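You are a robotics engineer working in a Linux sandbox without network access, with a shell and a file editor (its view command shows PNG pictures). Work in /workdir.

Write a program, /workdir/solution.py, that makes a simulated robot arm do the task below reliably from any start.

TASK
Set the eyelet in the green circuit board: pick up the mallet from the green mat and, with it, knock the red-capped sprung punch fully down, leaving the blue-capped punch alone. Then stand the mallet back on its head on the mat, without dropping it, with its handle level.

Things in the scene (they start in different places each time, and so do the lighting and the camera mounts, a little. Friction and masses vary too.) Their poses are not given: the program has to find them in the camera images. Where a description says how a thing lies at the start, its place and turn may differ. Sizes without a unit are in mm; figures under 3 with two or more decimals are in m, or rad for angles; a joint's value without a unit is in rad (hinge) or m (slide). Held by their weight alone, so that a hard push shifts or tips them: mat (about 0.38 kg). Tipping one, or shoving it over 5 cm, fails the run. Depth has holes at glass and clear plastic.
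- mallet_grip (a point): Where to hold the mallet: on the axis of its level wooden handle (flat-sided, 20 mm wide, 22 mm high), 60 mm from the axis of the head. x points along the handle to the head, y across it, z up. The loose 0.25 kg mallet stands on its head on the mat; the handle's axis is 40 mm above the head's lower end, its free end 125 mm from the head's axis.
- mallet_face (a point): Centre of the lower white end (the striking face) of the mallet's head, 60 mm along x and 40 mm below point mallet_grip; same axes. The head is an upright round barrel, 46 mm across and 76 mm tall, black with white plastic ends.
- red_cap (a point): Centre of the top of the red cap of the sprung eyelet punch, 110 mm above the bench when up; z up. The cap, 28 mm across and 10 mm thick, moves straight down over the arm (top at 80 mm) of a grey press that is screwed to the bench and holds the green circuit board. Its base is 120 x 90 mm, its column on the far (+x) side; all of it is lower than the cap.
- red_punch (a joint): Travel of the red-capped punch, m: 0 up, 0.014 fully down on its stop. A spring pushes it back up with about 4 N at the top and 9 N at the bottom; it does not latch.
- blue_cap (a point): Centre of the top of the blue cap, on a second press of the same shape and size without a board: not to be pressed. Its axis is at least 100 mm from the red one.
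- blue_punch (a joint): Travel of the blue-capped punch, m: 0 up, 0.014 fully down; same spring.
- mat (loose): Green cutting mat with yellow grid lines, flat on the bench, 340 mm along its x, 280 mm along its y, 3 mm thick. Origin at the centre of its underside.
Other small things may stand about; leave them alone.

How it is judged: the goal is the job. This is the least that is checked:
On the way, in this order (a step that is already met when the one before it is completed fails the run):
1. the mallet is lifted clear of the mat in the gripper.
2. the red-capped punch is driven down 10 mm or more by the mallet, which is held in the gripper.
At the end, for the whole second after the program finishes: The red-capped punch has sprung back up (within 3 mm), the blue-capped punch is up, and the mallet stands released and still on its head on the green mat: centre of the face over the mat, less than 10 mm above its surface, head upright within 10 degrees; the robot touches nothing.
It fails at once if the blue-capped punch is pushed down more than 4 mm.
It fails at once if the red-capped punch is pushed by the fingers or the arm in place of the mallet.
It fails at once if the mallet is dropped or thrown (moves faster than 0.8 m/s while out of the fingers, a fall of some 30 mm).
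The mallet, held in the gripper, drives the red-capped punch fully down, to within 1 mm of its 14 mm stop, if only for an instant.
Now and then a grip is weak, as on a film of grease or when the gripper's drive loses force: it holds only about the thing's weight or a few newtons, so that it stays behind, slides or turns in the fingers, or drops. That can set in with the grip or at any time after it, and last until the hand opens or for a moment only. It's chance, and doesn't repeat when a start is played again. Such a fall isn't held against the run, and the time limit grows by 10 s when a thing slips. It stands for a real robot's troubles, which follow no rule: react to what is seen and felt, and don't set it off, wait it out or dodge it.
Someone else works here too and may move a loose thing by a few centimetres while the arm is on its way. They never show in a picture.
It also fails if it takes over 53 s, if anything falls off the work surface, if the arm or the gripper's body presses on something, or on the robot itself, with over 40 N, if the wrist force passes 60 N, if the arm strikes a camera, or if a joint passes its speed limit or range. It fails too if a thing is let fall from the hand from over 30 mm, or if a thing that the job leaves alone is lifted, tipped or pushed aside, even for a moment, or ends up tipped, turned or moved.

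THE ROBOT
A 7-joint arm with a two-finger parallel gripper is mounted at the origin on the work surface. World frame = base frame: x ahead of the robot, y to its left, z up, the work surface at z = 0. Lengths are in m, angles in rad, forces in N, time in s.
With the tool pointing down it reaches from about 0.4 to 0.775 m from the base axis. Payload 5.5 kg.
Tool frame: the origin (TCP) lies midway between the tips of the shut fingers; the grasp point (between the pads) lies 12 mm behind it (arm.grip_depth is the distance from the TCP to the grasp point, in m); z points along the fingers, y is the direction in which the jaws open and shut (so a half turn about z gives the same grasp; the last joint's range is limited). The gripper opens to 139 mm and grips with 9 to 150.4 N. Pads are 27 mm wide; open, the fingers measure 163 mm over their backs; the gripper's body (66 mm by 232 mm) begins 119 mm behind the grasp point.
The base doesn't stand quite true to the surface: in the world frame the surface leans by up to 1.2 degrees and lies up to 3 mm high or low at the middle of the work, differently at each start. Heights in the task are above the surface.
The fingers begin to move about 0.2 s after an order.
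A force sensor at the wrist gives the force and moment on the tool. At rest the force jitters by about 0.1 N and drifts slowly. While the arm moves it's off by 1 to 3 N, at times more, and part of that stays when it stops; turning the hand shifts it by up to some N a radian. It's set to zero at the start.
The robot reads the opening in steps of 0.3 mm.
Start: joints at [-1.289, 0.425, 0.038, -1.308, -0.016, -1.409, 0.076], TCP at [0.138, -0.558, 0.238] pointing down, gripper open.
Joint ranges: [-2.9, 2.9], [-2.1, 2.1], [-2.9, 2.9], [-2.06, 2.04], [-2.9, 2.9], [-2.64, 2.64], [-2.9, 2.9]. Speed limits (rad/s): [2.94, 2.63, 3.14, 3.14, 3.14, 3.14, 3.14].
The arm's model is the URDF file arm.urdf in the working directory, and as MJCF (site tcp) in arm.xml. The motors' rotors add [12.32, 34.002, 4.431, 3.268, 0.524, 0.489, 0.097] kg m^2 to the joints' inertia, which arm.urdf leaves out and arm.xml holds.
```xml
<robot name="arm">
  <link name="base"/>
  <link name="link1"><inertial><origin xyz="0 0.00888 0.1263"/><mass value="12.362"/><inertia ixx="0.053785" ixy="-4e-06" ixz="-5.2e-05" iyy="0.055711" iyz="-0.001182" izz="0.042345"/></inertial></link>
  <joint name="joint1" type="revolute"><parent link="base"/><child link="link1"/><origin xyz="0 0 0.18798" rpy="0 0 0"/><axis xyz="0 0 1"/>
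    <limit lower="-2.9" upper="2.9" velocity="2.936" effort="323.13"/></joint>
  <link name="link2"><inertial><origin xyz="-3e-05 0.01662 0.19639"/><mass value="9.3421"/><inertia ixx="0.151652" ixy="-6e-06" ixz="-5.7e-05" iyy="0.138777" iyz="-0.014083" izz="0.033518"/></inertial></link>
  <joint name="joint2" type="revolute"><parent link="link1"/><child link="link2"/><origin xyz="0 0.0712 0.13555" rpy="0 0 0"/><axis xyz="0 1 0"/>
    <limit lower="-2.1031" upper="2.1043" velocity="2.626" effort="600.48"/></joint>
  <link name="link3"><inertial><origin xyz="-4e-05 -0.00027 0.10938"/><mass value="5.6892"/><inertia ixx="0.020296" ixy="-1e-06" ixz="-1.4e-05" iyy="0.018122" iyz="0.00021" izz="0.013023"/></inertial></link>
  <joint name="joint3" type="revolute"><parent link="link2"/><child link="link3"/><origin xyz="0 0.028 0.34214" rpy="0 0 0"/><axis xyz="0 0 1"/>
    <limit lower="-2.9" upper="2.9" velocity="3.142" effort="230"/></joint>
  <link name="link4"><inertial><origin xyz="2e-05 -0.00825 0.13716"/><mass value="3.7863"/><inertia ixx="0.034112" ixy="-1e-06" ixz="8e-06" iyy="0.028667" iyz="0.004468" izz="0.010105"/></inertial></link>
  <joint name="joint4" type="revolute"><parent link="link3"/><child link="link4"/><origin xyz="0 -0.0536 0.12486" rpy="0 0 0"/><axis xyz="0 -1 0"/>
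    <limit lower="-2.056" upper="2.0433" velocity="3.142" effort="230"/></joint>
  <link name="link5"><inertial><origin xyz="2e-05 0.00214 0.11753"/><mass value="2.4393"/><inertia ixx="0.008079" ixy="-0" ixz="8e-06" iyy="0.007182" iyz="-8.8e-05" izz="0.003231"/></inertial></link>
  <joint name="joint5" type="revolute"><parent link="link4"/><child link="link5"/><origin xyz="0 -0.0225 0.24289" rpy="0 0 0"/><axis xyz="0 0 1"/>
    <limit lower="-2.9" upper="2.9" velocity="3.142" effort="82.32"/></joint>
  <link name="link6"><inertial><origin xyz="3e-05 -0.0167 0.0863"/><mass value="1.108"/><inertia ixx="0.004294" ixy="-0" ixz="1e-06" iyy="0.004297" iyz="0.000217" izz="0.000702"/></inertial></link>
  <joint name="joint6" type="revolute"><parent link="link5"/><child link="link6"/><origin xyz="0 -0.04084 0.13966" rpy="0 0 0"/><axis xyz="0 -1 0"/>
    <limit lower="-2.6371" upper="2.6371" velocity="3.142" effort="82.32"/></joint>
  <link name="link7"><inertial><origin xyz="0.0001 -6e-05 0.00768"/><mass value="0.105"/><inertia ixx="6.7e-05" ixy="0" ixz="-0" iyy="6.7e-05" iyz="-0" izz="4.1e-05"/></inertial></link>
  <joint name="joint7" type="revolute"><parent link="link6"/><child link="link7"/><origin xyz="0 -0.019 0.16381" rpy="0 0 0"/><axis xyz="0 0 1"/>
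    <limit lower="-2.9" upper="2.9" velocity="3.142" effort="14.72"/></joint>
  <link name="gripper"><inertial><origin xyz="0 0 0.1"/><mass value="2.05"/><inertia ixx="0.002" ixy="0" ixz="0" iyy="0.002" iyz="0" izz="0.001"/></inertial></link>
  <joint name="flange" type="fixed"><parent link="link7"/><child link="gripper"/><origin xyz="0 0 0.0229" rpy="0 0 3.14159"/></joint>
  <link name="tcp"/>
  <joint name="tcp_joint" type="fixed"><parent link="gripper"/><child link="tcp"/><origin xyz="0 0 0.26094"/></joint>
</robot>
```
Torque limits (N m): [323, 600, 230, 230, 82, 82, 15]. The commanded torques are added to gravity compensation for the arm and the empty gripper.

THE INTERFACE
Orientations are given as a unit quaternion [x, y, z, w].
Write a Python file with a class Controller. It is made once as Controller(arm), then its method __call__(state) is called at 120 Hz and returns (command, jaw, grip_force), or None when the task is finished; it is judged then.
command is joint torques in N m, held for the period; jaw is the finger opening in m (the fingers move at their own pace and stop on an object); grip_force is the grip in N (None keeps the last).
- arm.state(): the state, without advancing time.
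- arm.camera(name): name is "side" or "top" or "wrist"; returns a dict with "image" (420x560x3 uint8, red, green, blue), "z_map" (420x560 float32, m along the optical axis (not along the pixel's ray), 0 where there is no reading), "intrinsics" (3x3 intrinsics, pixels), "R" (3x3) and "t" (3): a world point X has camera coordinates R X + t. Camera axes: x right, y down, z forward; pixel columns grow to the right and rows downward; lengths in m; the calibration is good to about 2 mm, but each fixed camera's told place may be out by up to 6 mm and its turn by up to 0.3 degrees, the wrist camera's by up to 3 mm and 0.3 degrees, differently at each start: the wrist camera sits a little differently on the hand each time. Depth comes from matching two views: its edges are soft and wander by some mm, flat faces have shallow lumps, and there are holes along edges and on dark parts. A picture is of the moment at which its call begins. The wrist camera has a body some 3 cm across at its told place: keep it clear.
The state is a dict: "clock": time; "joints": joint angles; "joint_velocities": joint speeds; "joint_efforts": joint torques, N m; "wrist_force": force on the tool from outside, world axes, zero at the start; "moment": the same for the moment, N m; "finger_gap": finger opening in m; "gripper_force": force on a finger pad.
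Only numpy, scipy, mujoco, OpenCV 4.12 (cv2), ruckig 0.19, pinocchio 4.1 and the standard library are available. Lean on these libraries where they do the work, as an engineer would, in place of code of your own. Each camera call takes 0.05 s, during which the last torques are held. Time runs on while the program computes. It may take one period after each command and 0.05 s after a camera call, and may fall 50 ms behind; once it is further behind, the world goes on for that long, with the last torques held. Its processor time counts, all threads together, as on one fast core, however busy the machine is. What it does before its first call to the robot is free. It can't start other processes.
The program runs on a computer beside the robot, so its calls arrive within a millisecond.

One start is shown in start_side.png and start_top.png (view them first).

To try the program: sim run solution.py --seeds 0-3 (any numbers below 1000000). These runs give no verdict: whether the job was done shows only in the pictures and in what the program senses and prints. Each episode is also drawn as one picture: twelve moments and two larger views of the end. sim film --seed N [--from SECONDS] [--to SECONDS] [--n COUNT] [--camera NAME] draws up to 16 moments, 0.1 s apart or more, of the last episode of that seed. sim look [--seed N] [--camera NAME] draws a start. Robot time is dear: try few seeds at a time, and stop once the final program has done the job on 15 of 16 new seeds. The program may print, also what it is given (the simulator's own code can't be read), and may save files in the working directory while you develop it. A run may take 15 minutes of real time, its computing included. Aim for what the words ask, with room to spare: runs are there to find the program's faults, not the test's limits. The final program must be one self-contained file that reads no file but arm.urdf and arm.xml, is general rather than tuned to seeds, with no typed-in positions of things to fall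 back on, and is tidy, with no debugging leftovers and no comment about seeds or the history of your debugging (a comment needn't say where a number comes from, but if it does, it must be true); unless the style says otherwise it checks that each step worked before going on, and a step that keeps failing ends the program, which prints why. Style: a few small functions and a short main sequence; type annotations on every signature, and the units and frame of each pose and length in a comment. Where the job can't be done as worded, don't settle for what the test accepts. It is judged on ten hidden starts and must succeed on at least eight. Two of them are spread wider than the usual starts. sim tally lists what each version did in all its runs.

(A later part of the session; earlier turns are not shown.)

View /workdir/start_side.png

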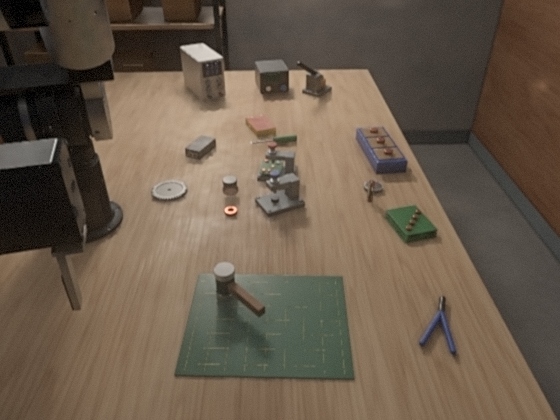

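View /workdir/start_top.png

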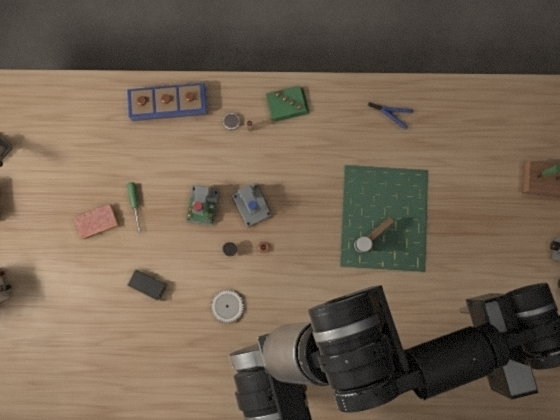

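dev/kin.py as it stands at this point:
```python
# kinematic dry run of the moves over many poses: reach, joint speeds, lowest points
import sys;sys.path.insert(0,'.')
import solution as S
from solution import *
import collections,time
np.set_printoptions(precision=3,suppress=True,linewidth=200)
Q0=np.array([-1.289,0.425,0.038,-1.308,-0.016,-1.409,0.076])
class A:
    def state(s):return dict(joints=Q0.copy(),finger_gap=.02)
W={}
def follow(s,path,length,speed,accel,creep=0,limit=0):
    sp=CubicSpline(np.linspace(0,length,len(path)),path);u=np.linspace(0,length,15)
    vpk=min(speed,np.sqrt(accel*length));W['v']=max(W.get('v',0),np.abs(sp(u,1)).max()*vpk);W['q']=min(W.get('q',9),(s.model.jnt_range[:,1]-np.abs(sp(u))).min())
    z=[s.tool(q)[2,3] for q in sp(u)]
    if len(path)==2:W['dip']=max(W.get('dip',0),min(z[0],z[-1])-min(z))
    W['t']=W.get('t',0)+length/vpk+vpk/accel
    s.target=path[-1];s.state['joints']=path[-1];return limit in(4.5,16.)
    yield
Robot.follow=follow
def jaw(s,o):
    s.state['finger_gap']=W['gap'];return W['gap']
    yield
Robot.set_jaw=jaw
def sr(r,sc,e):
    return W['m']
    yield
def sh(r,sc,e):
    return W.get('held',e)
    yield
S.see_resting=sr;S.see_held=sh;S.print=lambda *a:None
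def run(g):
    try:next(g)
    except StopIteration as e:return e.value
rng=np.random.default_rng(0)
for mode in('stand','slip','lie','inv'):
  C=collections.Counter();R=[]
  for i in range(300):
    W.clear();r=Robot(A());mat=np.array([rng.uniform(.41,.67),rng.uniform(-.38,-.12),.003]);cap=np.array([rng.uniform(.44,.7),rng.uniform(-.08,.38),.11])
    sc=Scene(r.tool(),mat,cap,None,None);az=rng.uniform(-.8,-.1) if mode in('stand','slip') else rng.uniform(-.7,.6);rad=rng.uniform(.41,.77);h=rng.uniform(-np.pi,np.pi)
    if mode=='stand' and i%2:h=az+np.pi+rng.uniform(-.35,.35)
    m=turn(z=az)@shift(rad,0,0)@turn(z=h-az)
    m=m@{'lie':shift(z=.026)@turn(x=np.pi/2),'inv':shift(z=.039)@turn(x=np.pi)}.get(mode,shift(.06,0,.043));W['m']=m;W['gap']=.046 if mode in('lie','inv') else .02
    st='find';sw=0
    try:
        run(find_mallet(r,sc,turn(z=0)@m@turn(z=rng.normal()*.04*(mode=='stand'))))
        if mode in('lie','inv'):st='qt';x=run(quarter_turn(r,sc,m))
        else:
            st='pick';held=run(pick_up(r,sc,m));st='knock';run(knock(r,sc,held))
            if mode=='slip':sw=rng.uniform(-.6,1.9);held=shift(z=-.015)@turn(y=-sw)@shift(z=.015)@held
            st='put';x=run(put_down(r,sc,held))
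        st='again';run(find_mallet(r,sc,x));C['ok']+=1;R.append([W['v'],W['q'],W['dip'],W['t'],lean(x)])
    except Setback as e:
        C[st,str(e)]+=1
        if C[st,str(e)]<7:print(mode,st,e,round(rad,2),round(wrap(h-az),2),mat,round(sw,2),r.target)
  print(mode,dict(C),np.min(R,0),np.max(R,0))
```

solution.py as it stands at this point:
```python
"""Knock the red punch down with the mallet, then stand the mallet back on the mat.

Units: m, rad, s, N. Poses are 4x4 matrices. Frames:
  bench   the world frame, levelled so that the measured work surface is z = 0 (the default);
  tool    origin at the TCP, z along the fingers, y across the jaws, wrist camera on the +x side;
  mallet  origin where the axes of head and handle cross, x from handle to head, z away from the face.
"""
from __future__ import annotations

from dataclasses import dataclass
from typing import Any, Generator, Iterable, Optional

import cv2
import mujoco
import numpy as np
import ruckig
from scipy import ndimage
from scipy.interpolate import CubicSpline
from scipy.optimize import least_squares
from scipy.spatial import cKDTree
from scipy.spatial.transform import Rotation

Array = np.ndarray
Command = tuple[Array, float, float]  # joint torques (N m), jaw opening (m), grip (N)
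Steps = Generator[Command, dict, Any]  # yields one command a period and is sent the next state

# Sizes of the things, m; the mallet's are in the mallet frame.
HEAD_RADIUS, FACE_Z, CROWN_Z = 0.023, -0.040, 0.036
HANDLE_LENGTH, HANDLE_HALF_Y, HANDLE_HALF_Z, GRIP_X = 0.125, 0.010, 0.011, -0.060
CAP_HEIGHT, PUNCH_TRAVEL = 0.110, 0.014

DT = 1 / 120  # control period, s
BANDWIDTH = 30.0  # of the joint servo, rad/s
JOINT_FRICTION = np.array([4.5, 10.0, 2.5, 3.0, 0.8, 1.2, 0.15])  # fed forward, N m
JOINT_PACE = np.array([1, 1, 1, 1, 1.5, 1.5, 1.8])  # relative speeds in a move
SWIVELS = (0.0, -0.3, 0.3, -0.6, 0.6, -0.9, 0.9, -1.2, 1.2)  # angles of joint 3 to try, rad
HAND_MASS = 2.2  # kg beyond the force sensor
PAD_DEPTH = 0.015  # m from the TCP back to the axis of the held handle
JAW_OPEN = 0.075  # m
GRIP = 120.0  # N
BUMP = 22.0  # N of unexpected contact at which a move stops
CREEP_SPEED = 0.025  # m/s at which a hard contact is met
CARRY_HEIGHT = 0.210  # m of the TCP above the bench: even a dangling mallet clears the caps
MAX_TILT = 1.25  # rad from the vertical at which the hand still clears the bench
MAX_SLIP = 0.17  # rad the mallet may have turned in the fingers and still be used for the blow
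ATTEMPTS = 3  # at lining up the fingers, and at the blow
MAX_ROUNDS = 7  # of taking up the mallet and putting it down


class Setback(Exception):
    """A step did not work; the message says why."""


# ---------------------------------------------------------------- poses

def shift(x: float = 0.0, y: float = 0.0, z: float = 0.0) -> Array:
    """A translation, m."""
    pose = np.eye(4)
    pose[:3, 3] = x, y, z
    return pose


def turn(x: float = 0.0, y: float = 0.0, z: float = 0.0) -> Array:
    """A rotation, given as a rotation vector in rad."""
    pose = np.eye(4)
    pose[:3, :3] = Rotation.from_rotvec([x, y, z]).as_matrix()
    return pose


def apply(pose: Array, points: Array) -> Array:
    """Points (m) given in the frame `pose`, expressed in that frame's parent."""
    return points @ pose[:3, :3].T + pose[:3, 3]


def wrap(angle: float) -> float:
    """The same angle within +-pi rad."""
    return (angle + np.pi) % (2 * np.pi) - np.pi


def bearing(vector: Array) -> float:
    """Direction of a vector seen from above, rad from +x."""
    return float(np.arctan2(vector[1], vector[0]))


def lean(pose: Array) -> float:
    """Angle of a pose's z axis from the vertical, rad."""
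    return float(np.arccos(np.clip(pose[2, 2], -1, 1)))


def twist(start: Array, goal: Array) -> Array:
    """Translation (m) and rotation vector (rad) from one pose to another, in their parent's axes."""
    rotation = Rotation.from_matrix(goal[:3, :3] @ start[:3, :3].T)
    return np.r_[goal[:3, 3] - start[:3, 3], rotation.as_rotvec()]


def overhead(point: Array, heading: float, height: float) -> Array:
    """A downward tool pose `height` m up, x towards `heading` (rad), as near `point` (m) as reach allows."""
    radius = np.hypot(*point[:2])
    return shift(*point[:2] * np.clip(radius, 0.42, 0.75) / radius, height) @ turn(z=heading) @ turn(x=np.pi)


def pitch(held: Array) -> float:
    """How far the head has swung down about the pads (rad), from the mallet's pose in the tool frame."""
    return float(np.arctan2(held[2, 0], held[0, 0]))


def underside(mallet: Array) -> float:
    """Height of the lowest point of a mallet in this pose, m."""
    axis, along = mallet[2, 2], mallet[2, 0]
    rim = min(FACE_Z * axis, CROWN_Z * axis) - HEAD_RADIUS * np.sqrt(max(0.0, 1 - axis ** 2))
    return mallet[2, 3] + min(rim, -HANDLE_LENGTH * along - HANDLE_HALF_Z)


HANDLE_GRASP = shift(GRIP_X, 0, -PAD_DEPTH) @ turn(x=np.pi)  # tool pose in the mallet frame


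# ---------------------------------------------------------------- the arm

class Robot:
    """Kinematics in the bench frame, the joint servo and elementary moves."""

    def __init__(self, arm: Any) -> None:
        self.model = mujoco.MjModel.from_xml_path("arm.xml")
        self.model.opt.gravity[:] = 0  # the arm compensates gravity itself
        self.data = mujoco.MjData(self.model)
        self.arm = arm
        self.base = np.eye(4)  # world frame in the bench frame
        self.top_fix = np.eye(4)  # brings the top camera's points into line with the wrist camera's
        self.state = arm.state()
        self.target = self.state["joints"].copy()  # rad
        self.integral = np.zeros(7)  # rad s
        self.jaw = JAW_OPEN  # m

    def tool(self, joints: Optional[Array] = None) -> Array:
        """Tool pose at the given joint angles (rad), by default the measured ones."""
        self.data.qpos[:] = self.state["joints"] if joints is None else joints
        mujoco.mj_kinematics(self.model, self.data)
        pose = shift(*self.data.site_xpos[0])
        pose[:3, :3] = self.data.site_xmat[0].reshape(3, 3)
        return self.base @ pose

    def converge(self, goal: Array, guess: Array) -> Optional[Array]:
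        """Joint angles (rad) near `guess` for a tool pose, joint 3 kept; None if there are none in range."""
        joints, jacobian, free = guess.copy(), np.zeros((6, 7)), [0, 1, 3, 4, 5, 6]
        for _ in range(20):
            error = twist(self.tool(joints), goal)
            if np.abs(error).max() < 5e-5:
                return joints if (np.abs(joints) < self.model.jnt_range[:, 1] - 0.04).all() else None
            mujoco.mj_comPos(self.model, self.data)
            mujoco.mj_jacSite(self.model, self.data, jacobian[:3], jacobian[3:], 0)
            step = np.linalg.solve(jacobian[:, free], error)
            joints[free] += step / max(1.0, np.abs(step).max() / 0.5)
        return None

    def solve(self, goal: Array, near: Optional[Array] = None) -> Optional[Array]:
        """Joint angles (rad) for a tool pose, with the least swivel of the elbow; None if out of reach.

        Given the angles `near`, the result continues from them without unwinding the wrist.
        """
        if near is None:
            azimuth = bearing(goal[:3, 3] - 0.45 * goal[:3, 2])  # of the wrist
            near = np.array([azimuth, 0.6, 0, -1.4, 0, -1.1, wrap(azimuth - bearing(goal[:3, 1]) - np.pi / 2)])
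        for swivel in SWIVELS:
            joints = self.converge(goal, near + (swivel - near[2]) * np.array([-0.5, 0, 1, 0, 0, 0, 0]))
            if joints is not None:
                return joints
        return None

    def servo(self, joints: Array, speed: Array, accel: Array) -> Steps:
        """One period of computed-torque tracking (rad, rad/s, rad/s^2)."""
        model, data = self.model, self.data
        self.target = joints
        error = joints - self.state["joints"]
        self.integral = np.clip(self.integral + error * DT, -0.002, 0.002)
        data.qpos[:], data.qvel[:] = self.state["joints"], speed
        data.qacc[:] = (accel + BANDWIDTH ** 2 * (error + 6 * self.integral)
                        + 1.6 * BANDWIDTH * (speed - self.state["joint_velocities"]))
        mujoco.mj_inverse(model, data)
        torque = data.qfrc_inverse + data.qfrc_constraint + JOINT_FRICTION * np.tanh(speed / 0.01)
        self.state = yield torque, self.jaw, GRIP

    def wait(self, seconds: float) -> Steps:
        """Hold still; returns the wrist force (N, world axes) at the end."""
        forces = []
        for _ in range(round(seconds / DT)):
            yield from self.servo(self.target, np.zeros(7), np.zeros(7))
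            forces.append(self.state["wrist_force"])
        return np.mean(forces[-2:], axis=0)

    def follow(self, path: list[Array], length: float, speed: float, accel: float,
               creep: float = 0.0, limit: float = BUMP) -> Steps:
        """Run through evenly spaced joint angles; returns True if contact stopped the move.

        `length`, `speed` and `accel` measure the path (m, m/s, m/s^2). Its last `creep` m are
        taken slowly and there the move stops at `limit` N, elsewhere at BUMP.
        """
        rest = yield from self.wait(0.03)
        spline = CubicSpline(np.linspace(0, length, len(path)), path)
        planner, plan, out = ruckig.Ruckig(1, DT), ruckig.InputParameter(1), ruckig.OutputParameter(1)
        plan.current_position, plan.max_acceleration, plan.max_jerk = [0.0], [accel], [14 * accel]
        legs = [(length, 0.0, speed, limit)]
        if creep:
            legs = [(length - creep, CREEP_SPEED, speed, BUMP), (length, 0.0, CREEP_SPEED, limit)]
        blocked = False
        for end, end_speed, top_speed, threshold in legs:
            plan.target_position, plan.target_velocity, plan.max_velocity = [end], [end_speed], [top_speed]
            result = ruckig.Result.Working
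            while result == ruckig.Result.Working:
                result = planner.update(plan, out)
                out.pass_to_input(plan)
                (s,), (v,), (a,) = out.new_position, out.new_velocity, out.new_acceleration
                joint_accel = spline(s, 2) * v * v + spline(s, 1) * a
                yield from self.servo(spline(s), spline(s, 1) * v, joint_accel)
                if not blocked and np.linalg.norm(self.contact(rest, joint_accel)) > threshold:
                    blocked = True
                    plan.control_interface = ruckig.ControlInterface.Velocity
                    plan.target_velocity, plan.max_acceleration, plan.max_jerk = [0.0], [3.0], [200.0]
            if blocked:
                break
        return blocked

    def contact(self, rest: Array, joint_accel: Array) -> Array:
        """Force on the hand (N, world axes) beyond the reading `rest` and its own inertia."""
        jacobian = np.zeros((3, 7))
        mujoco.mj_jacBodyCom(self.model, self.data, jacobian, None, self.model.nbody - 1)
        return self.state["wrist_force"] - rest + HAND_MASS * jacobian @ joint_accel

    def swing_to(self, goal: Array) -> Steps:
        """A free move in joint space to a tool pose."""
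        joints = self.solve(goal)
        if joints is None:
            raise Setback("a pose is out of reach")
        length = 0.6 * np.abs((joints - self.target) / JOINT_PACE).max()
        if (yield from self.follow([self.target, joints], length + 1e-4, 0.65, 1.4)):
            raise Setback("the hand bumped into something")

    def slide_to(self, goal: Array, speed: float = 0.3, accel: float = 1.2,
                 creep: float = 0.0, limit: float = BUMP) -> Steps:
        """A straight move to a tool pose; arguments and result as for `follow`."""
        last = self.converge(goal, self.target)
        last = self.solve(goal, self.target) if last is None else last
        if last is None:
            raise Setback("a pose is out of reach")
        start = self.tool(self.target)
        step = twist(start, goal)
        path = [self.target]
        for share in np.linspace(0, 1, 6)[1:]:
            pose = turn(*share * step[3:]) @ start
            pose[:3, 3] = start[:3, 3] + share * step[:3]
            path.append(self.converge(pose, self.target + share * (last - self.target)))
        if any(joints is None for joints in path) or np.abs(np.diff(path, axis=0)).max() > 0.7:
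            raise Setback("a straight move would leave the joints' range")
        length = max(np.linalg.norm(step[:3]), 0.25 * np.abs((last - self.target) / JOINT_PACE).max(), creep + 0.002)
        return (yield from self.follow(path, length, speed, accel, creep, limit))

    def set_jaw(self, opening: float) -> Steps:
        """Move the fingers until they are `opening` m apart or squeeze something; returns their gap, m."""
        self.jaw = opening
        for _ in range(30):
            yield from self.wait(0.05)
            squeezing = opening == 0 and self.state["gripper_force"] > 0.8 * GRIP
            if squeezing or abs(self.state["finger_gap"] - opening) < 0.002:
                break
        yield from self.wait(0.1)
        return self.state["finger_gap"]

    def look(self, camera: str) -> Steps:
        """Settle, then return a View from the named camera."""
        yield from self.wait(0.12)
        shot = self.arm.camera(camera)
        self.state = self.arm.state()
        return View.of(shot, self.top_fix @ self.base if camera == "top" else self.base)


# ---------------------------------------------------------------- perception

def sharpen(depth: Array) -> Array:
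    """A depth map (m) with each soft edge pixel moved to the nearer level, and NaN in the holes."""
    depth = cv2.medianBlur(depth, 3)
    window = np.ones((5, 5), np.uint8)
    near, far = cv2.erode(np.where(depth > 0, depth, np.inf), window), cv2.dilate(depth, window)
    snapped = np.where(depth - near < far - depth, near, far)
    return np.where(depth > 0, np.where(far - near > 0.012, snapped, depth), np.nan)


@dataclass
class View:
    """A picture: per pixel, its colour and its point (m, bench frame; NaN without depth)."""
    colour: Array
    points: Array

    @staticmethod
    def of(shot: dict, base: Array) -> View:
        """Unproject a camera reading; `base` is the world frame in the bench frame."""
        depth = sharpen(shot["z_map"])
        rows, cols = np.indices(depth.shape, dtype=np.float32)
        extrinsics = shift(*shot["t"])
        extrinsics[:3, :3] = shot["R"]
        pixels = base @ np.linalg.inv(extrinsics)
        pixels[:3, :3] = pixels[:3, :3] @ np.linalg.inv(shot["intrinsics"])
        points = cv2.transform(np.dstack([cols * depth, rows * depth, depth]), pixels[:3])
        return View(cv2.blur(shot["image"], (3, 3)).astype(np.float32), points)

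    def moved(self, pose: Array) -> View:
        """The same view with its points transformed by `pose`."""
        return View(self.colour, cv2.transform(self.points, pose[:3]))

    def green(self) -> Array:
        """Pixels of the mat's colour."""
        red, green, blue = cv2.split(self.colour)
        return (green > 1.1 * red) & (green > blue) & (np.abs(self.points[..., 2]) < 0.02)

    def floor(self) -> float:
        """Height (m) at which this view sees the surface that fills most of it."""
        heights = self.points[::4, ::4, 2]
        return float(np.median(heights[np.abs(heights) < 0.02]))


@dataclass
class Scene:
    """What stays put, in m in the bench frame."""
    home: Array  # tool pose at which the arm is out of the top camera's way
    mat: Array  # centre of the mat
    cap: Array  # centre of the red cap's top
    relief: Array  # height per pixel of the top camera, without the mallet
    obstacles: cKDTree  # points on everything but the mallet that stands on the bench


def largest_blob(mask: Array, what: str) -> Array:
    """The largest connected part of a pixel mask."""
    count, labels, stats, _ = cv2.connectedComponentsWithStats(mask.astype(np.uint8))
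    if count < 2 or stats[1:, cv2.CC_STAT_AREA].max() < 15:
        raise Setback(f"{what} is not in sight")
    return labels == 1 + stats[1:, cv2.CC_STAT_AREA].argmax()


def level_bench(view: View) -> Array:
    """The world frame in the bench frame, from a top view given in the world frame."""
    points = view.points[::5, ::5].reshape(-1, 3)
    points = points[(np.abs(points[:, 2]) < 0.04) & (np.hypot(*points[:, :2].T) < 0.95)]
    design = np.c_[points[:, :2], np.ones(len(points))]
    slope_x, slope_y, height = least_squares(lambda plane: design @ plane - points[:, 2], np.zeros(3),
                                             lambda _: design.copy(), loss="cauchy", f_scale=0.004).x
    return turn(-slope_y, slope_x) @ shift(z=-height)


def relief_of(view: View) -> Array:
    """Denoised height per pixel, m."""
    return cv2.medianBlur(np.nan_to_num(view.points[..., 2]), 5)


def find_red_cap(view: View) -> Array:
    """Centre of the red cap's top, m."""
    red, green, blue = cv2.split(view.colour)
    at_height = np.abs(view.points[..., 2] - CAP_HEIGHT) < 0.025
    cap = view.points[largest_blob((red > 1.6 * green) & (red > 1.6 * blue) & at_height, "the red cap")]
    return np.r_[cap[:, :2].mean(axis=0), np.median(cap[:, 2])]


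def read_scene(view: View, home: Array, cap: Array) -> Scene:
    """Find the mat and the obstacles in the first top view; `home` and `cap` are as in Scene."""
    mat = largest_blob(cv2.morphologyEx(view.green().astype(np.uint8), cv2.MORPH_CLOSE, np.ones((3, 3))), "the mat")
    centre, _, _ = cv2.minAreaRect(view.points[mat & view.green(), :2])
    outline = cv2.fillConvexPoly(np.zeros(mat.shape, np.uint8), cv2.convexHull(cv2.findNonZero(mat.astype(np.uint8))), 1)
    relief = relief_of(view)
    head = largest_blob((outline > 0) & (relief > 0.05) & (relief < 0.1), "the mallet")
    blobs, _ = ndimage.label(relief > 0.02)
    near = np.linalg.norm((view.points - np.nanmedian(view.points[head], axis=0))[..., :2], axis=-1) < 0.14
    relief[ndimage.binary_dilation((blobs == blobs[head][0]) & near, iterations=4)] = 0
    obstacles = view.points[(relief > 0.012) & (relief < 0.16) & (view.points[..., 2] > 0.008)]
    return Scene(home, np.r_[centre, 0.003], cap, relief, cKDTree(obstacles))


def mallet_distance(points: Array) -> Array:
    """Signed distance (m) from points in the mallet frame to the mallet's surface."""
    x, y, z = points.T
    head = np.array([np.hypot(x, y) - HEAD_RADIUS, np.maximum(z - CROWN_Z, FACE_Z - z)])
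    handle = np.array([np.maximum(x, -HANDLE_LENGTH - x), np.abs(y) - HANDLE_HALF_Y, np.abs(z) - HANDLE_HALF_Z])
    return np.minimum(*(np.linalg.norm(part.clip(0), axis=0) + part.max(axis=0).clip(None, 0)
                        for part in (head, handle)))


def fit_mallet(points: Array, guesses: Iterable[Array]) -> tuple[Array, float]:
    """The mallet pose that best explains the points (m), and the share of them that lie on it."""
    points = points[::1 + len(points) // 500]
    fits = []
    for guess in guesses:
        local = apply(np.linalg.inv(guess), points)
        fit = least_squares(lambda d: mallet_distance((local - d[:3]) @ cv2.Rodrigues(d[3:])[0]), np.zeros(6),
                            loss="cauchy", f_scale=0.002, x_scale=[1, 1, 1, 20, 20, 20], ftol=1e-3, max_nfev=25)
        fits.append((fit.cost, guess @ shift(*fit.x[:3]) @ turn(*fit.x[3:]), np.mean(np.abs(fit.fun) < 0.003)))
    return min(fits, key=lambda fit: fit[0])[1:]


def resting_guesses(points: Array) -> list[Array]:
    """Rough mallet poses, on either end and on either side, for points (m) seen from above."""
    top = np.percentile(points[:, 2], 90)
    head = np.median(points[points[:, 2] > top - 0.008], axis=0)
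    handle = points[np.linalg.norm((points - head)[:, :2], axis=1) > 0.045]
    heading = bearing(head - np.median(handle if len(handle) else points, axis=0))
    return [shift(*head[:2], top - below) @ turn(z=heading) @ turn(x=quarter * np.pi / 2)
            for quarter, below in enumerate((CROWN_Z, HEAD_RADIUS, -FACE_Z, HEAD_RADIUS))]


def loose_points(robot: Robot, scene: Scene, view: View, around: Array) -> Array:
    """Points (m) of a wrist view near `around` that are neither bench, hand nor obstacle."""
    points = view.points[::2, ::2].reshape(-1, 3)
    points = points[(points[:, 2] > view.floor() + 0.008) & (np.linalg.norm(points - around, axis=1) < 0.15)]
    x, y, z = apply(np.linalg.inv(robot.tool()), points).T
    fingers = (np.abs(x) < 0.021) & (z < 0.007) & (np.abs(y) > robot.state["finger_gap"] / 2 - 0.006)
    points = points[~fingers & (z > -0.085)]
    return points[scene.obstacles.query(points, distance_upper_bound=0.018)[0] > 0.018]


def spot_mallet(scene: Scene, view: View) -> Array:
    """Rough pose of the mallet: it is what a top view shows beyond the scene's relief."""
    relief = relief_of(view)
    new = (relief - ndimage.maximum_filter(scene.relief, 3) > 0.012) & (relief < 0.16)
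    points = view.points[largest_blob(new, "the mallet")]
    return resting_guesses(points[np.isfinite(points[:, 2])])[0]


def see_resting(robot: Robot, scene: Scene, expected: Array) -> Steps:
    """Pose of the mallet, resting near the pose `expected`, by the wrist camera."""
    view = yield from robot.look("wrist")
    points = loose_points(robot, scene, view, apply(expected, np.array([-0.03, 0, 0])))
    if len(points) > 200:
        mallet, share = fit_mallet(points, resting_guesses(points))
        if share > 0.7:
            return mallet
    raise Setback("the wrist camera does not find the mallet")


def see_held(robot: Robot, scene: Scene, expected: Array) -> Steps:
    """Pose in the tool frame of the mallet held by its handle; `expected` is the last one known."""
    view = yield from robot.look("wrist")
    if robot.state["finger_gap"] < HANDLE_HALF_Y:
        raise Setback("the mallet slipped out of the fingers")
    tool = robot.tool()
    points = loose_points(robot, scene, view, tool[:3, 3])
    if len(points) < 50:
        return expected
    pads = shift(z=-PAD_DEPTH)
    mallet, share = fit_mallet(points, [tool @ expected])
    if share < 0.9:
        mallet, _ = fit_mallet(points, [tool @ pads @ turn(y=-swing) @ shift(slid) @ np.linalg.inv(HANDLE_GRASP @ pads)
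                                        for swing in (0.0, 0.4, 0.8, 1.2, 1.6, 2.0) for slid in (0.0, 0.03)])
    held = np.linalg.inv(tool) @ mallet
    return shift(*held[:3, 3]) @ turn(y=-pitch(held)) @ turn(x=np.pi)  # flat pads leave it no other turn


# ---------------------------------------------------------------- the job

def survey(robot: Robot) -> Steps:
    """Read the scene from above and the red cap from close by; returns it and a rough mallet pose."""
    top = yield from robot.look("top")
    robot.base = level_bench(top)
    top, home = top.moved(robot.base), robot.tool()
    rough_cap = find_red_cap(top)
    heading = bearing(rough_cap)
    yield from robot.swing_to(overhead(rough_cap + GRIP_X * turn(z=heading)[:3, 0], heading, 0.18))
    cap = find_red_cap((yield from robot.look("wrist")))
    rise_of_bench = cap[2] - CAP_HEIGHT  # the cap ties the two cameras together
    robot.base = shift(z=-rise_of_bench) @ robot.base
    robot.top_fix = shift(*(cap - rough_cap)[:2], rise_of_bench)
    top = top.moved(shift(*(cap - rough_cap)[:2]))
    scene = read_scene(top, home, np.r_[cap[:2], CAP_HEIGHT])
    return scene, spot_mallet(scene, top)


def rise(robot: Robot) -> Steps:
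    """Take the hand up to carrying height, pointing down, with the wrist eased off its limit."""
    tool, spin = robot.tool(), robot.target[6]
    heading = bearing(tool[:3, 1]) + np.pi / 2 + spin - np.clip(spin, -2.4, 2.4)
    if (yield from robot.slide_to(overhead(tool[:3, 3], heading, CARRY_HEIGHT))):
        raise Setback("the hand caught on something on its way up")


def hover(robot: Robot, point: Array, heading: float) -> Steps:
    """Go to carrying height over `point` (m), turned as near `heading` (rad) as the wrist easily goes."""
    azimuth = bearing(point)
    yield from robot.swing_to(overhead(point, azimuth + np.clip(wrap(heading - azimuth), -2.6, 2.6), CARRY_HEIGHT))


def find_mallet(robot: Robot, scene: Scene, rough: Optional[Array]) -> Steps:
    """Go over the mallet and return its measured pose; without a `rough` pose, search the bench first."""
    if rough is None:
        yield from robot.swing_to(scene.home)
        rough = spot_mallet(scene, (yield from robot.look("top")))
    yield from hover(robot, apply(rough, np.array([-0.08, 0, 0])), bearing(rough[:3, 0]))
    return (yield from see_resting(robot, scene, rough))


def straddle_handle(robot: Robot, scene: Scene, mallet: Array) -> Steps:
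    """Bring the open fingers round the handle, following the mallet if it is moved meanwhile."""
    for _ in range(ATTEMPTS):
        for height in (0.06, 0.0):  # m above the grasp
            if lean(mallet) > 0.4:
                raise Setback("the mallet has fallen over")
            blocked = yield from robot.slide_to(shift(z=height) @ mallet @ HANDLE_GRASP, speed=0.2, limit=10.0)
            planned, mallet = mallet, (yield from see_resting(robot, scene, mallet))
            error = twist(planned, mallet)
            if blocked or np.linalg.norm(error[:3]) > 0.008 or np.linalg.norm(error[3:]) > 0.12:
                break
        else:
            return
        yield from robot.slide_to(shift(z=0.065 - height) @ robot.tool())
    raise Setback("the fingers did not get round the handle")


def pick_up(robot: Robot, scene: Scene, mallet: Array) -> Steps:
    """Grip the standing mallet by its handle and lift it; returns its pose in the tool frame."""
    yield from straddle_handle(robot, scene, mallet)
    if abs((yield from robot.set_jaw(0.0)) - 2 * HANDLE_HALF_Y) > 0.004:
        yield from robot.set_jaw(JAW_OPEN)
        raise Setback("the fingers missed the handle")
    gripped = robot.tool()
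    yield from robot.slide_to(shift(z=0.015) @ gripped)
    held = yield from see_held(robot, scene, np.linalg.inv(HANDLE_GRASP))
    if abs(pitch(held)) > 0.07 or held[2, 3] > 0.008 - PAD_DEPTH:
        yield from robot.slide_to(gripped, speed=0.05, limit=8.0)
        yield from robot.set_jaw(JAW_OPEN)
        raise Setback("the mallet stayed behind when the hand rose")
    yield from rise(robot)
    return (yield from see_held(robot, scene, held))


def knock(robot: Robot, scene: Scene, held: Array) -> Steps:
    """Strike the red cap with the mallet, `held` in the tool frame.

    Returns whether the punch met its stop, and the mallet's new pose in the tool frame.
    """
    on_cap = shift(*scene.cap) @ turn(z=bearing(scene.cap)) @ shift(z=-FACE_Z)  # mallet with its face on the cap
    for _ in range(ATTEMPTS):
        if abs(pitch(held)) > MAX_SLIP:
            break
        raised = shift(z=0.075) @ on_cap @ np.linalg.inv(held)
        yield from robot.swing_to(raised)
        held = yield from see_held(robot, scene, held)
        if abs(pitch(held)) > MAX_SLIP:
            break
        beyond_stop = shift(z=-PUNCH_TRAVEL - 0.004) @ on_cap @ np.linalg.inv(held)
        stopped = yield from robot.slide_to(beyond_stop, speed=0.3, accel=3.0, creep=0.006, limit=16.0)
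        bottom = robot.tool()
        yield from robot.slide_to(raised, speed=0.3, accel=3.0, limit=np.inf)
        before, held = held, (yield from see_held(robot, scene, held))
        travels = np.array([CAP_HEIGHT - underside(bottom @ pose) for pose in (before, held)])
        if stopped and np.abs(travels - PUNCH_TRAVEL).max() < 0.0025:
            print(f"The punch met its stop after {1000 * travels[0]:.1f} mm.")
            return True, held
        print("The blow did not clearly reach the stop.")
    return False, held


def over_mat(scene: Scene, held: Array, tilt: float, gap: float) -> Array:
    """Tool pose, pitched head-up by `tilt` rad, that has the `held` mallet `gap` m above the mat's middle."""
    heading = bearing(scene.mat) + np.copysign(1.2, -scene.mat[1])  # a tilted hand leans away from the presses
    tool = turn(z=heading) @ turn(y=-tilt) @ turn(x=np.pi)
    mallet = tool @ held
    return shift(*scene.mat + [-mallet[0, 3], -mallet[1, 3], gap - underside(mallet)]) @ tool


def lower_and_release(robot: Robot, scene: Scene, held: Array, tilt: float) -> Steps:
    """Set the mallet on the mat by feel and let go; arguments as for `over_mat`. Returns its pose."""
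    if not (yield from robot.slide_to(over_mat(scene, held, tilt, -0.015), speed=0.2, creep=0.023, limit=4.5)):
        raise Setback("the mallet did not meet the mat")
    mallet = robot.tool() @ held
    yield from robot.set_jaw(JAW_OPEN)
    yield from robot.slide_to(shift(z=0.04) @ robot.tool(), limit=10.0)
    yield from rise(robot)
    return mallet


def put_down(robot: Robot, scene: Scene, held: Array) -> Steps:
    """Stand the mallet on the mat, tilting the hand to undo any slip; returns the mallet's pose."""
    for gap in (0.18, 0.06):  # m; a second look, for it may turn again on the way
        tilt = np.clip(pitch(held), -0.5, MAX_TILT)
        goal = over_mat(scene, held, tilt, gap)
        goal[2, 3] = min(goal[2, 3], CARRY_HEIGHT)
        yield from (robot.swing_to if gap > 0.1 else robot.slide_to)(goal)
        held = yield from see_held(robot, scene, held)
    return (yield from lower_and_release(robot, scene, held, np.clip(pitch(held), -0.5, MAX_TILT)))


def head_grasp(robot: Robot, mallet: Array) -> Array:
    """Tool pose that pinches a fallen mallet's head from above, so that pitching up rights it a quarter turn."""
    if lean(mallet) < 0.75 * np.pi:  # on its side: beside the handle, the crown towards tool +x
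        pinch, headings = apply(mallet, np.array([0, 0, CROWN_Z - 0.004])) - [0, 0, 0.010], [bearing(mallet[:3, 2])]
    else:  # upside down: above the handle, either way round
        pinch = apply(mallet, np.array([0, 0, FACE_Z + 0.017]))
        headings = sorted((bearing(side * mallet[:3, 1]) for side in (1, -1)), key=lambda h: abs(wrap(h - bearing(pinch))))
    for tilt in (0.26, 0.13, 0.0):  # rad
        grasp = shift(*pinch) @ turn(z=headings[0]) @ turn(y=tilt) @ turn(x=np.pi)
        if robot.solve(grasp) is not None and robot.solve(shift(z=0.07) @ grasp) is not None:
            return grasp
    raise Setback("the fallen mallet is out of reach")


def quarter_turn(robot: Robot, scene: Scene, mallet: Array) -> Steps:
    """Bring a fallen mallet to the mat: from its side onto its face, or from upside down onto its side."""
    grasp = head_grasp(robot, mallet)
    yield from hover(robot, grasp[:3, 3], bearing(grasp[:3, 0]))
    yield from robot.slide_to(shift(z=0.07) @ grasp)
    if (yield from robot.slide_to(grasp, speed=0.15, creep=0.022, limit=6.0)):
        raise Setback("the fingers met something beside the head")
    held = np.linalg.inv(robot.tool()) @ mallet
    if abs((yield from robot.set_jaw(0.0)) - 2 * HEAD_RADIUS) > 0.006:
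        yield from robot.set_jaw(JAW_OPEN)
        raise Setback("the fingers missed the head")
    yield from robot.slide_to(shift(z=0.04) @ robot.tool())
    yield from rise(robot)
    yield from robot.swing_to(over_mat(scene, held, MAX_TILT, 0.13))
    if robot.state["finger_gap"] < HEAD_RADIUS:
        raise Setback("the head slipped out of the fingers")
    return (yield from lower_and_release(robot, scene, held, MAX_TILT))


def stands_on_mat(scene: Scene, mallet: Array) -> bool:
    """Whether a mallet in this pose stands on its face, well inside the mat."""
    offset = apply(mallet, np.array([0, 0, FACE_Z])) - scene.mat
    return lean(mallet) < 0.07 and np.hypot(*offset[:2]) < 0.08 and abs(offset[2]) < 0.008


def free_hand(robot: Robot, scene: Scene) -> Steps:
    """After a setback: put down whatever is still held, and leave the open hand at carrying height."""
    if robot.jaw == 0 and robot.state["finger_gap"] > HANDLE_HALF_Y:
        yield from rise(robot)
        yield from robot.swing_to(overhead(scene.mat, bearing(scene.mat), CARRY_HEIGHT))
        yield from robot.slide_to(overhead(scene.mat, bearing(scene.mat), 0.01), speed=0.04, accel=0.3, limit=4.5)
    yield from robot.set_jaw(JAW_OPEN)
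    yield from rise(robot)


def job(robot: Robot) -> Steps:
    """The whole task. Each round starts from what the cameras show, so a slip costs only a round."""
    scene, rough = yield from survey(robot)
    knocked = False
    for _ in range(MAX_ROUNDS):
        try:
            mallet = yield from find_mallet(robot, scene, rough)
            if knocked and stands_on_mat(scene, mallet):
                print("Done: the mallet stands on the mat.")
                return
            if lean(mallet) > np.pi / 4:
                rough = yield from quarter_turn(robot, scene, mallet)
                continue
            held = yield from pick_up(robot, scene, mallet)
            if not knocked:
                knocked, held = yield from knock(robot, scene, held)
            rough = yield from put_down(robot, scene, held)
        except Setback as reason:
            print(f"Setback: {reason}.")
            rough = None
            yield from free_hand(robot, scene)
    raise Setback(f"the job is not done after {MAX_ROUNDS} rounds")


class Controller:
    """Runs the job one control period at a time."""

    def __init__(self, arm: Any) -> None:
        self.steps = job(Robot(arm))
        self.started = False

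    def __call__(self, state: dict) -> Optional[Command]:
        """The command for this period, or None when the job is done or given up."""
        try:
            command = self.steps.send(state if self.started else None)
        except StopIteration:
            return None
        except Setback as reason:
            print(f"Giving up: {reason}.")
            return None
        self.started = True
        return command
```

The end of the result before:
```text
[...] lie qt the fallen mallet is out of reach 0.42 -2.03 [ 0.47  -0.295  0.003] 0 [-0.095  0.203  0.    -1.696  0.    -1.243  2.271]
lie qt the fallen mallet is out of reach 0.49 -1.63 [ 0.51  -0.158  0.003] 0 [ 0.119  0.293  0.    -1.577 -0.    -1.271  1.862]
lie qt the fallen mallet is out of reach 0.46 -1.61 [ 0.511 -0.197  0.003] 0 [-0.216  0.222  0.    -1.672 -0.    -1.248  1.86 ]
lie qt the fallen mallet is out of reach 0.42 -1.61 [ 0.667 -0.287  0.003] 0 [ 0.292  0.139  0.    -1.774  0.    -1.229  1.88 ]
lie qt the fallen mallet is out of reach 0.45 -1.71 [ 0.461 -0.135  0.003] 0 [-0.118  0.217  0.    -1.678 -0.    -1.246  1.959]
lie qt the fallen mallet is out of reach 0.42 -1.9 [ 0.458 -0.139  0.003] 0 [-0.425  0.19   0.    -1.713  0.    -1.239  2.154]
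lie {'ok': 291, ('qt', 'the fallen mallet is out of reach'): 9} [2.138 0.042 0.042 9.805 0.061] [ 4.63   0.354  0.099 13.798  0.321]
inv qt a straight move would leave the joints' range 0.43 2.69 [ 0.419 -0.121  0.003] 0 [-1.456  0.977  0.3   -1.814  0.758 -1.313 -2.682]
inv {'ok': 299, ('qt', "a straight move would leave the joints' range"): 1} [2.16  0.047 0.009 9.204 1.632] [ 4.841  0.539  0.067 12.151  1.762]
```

```bash
cd /workdir; cat > dev/ed.py <<'E'
s=open('/workdir/solution.py').read()
def rep(a,b):
    global s
    assert s.count(a)==1,a
    s=s.replace(a,b)
def between(a,b,new):
    global s
    i=s.index(a);j=s.index(b,i);s=s[:i]+new+s[j:]
def save(): open('/workdir/solution.py','w').write(s)
E
python - <<'E'
exec(open('dev/ed.py').read())
rep("JOINT_PACE = np.array([1, 1, 1, 1, 1.5, 1.5, 1.8])  # relative speeds in a move","JOINT_SPEED = np.array([1.1, 1.1, 1.4, 1.4, 1.8, 1.8, 2.0])  # top speeds used, rad/s")
between('''        if near is None:
            azimuth''',"    def servo(",'''        starts = [near]
        if near is None:
            azimuth = bearing(goal[:3, 3])
            spin = wrap(azimuth - bearing(goal[:3, 1]) - np.pi / 2)
            spins = [spin, spin - np.copysign(2 * np.pi, spin)] if abs(spin) > 2.6 else [spin]
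            starts = [np.array([azimuth, 0.6, 0, -1.4, 0, -1.1, spin]) for spin in spins]
        for swivel in SWIVELS:
            for start in starts:
                joints = self.converge(goal, start + (swivel - start[2]) * np.array([-0.5, 0, 1, 0, 0, 0, 0]))
                if joints is not None:
                    return joints
        return None

    def above(self, joints: Array) -> Array:
        """Tool pose at carrying height over that of `joints` (rad), the wrist eased off its limit."""
        tool, spin = self.tool(joints), joints[6]
        heading = bearing(tool[:3, 1]) + np.pi / 2 + 1.5 * (spin - np.clip(spin, -2.4, 2.4))
        return overhead(tool[:3, 3], heading, CARRY_HEIGHT)

''')
rep('''        planner, plan, out =''','''        allowed = 1 / np.abs(spline(np.linspace(0, length, 20), 1) / JOINT_SPEED).max().clip(1e-3)  # m/s
        speed, accel = min(speed, allowed), min(accel, 6 * allowed)
        planner, plan, out =''')
between("    def swing_to(","    def slide_to(",'''    def swing_to(self, goal: Array, near: Optional[Array] = None) -> Steps:
        """A free move in joint space to a tool pose; `near` as for `solve`."""
        joints = self.solve(goal, near)
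        if joints is None:
            raise Setback("a pose is out of reach")
        length = 0.65 * np.abs((joints - self.target) / JOINT_SPEED).max()
        if (yield from self.follow([self.target, joints], length + 1e-4, 0.65, 1.4)):
            raise Setback("the hand bumped into something")

''')
rep("0.25 * np.abs((last - self.target) / JOINT_PACE).max(), creep + 0.002)","0.15 * np.linalg.norm(step[3:]), 0.002)")
rep("return (yield from self.follow(path, length, speed, accel, creep, limit))","return (yield from self.follow(path, length, speed, accel, min(creep, length - 0.001), limit))")
between("def rise(","def find_mallet(",'''def rise(robot: Robot) -> Steps:
    """Take the hand straight up to carrying height."""
    if (yield from robot.slide_to(robot.above(robot.target))):
        raise Setback("the hand caught on something on its way up")


def hover(robot: Robot, grasp: Array) -> Steps:
    """Go to carrying height over the tool pose `grasp`, with the wrist wound the way that pose needs."""
    joints = robot.solve(grasp)
    if joints is None:
        joints = robot.solve(overhead(grasp[:3, 3], bearing(grasp[:3, 3]), 0.1))
    yield from robot.swing_to(robot.above(joints), joints)


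''')
rep("yield from hover(robot, apply(rough, np.array([-0.08, 0, 0])), bearing(rough[:3, 0]))","yield from hover(robot, overhead(apply(rough, np.array([GRIP_X, 0, 0])), bearing(rough[:3, 0]), 0.03))")
rep("yield from hover(robot, grasp[:3, 3], bearing(grasp[:3, 0]))","yield from hover(robot, grasp)")
between("    if share < 0.9:\n","    held = np.linalg.inv(tool) @ mallet",'''    if share < 0.9:
        seated = np.linalg.inv(HANDLE_GRASP @ pads)
        mallet, share = fit_mallet(points, [tool @ pads @ turn(y=-swing) @ shift(slid) @ seated
                                            for swing in np.arange(-0.3, 2.8, 0.5) for slid in (0.0, 0.03)])
    if share < 0.7:
        return expected
''')
between("def over_mat(","def head_grasp(",'''def mat_heading(scene: Scene) -> float:
    """Heading of the hand over the mat (rad) such that, when it tilts, it leans away from the presses."""
    return bearing(scene.mat) + np.copysign(1.2, scene.cap[1] - scene.mat[1])


def over_mat(scene: Scene, held: Array, tilt: float, gap: float) -> Array:
    """Tool pose, pitched head-up by `tilt` rad, that has the `held` mallet `gap` m above the mat's middle."""
    tool = turn(z=mat_heading(scene)) @ turn(y=-np.clip(tilt, -0.5, MAX_TILT)) @ turn(x=np.pi)
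    mallet = tool @ held
    return shift(*scene.mat + [-mallet[0, 3], -mallet[1, 3], gap - underside(mallet)]) @ tool


def carry_to_mat(robot: Robot, scene: Scene) -> Steps:
    """Swing over the mat at carrying height."""
    heading = mat_heading(scene)
    yield from robot.swing_to(overhead(scene.mat + GRIP_X * turn(z=heading)[:3, 0], heading, CARRY_HEIGHT))


def lower_and_release(robot: Robot, goal: Array, creep: float) -> Steps:
    """Go down towards the tool pose `goal`, the last `creep` m by feel; let go on contact and rise."""
    if not (yield from robot.slide_to(goal, speed=0.2, creep=creep, limit=4.0)):
        print("No contact was felt; the mallet may have slid in the fingers.")
    released = robot.tool()
    if (yield from robot.set_jaw(JAW_OPEN)) < JAW_OPEN - 0.01:
        raise Setback("the fingers did not open")
    yield from robot.slide_to(shift(z=0.04) @ released, limit=10.0)
    yield from rise(robot)
    return released


def put_down(robot: Robot, scene: Scene, held: Array) -> Steps:
    """Stand the `held` mallet on the mat, tilting the hand to undo any slip; returns the mallet's pose."""
    yield from carry_to_mat(robot, scene)
    held = yield from see_held(robot, scene, held)
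    poised = over_mat(scene, held, pitch(held), 0.0)
    poised[2, 3] = np.linalg.norm(held[:3, 3]) + 0.05  # clear of the mat however the mallet hangs
    yield from robot.slide_to(poised)
    held = yield from see_held(robot, scene, held)
    creep = 0.023 if abs(pitch(held)) < MAX_SLIP else np.inf
    return (yield from lower_and_release(robot, over_mat(scene, held, pitch(held), -0.015), creep)) @ held


''')
rep('''    yield from robot.swing_to(over_mat(scene, held, MAX_TILT, 0.13))
''','''    yield from carry_to_mat(robot, scene)
    yield from robot.slide_to(over_mat(scene, held, MAX_TILT, 0.05))
''')
rep("return (yield from lower_and_release(robot, scene, held, MAX_TILT))","return (yield from lower_and_release(robot, over_mat(scene, held, MAX_TILT, -0.010), 0.02)) @ held")
rep('''        yield from robot.swing_to(overhead(scene.mat, bearing(scene.mat), CARRY_HEIGHT))
        yield from robot.slide_to(overhead(scene.mat, bearing(scene.mat), 0.01), speed=0.04, accel=0.3, limit=4.5)
    yield from robot.set_jaw(JAW_OPEN)
    yield from rise(robot)
''','''        yield from carry_to_mat(robot, scene)
        yield from lower_and_release(robot, shift(z=0.02 - CARRY_HEIGHT) @ robot.tool(), 0.13)
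    else:
        yield from robot.set_jaw(JAW_OPEN)
        yield from rise(robot)
''')
between("        pinch, headings =","    for tilt in (0.26",'''        pinch = apply(mallet, np.array([0, 0, CROWN_Z - 0.004])) - [0, 0, 0.010]
        across = mallet[:3, 2]
    else:  # upside down: above the handle, whichever way round is easier on the wrist
        pinch = apply(mallet, np.array([0, 0, FACE_Z + 0.017]))
        across = np.copysign(1, mallet[:2, 1] @ pinch[:2]) * mallet[:3, 1]
''')
rep("turn(z=headings[0])","turn(z=bearing(across))")
save()
k=open('dev/kin.py').read()
k=k.replace("    vpk=min","    al=1/np.abs(sp(u,1)/JOINT_SPEED).max().clip(1e-3);speed,accel=min(speed,al),min(accel,6*al);W['a']=max(W.get('a',0),(np.abs(sp(u,2))*min(speed,np.sqrt(accel*length))**2+np.abs(sp(u,1))*accel).max())\n    vpk=min").replace("lean(x)]","lean(x),W['a']]").replace("(4.5,16.)","(4.,16.)").replace("s.state['finger_gap']=W['gap'];return W['gap']","s.state['finger_gap']=o or W['gap'];return o or W['gap']")
open('dev/kin.py','w').write(k)
E
python dev/kin.py
```

```text
stand pick a straight move would leave the joints' range 0.42 2.91 [ 0.551 -0.137  0.003] 0 [-0.116  0.129  0.    -1.786  0.    -1.227  2.827]
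stand pick a straight move would leave the joints' range 0.44 2.93 [ 0.493 -0.195  0.003] 0 [-0.158  0.175  0.    -1.731  0.    -1.236  2.857]
stand pick a straight move would leave the joints' range 0.45 3.04 [ 0.601 -0.226  0.003] 0 [-0.466  0.266 -0.3   -1.643  0.082 -1.245  2.816]
stand pick a straight move would leave the joints' range 0.41 2.8 [ 0.552 -0.209  0.003] 0 [-0.209  0.125  0.    -1.79   0.    -1.226  2.825]
stand pick a straight move would leave the joints' range 0.44 3.01 [ 0.608 -0.29   0.003] 0 [-0.372  0.242 -0.3   -1.671  0.075 -1.239  2.808]
stand pick a straight move would leave the joints' range 0.43 2.91 [ 0.459 -0.147  0.003] 0 [-0.026  0.14   0.    -1.773  0.    -1.229  2.827]
stand pick a pose is out of reach 0.76 3.14 [ 0.516 -0.133  0.003] 0 [-0.544  0.913  0.    -0.53  -0.    -1.698  2.493]
stand {'ok': 292, ('pick', "a straight move would leave the joints' range"): 7, ('pick', 'a pose is out of reach'): 1} [ 1.162  0.042  0.    10.305  0.     7.377] [ 2.     0.735  0.038 13.25   0.    10.917]
slip pick a straight move would leave the joints' range 0.46 3.01 [ 0.507 -0.253  0.003] 0 [-0.318  0.281 -0.3   -1.624  0.087 -1.25   2.79 ]
slip pick a straight move would leave the joints' range 0.43 2.93 [ 0.439 -0.237  0.003] 0 [-0.501  0.141  0.    -1.772  0.    -1.229  2.841]
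slip {'ok': 298, ('pick', "a straight move would leave the joints' range"): 2} [ 1.126  0.042  0.    10.406  0.     7.377] [ 2.     0.735  0.02  13.811  0.642 12.71 ]
lie qt a straight move would leave the joints' range 0.68 1.24 [ 0.415 -0.126  0.003] 0 [-1.207  0.896  0.    -1.82   0.955 -1.485 -2.778]
lie qt a pose is out of reach 0.42 -2.03 [ 0.47  -0.295  0.003] 0 [ 0.44   0.452 -0.9   -1.595  0.366 -1.274  2.821]
lie qt a straight move would leave the joints' range 0.55 -1.81 [ 0.452 -0.257  0.003] 0 [-0.136  0.404 -0.3   -1.46   0.121 -1.295  2.844]
lie qt a pose is out of reach 0.45 -1.94 [ 0.626 -0.177  0.003] 0 [ 1.256  0.673 -1.2   -1.534  0.634 -1.372  2.643]
lie qt a straight move would leave the joints' range 0.56 -1.79 [ 0.429 -0.157  0.003] 0 [ 0.849  0.424 -0.3   -1.432  0.127 -1.304  2.857]
lie qt a pose is out of reach 0.52 -1.93 [ 0.482 -0.179  0.003] 0 [ 0.314  0.605 -0.9   -1.412  0.474 -1.35   2.811]
lie qt a pose is out of reach 0.51 -1.94 [ 0.431 -0.177  0.003] 0 [ 0.871  0.589 -0.9   -1.434  0.463 -1.34   2.809]
lie {'ok': 293, ('qt', "a straight move would leave the joints' range"): 3, ('qt', 'a pose is out of reach'): 4} [1.999 0.041 0.    9.809 0.061 9.155] [ 2.     0.624  0.041 13.871  0.321 16.949]
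inv qt a straight move would leave the joints' range 0.6 -1.54 [ 0.422 -0.133  0.003] 0 [-1.258  1.012  0.    -1.726  0.919 -1.486 -2.806]
inv qt a straight move would leave the joints' range 0.43 2.69 [ 0.419 -0.121  0.003] 0 [-1.244  1.01   0.    -1.737  0.912 -1.484 -2.815]
inv {'ok': 298, ('qt', "a straight move would leave the joints' range"): 2} [1.999 0.039 0.    9.683 1.632 8.14 ] [ 2.     0.633  0.01  13.951  1.762 15.677]
```

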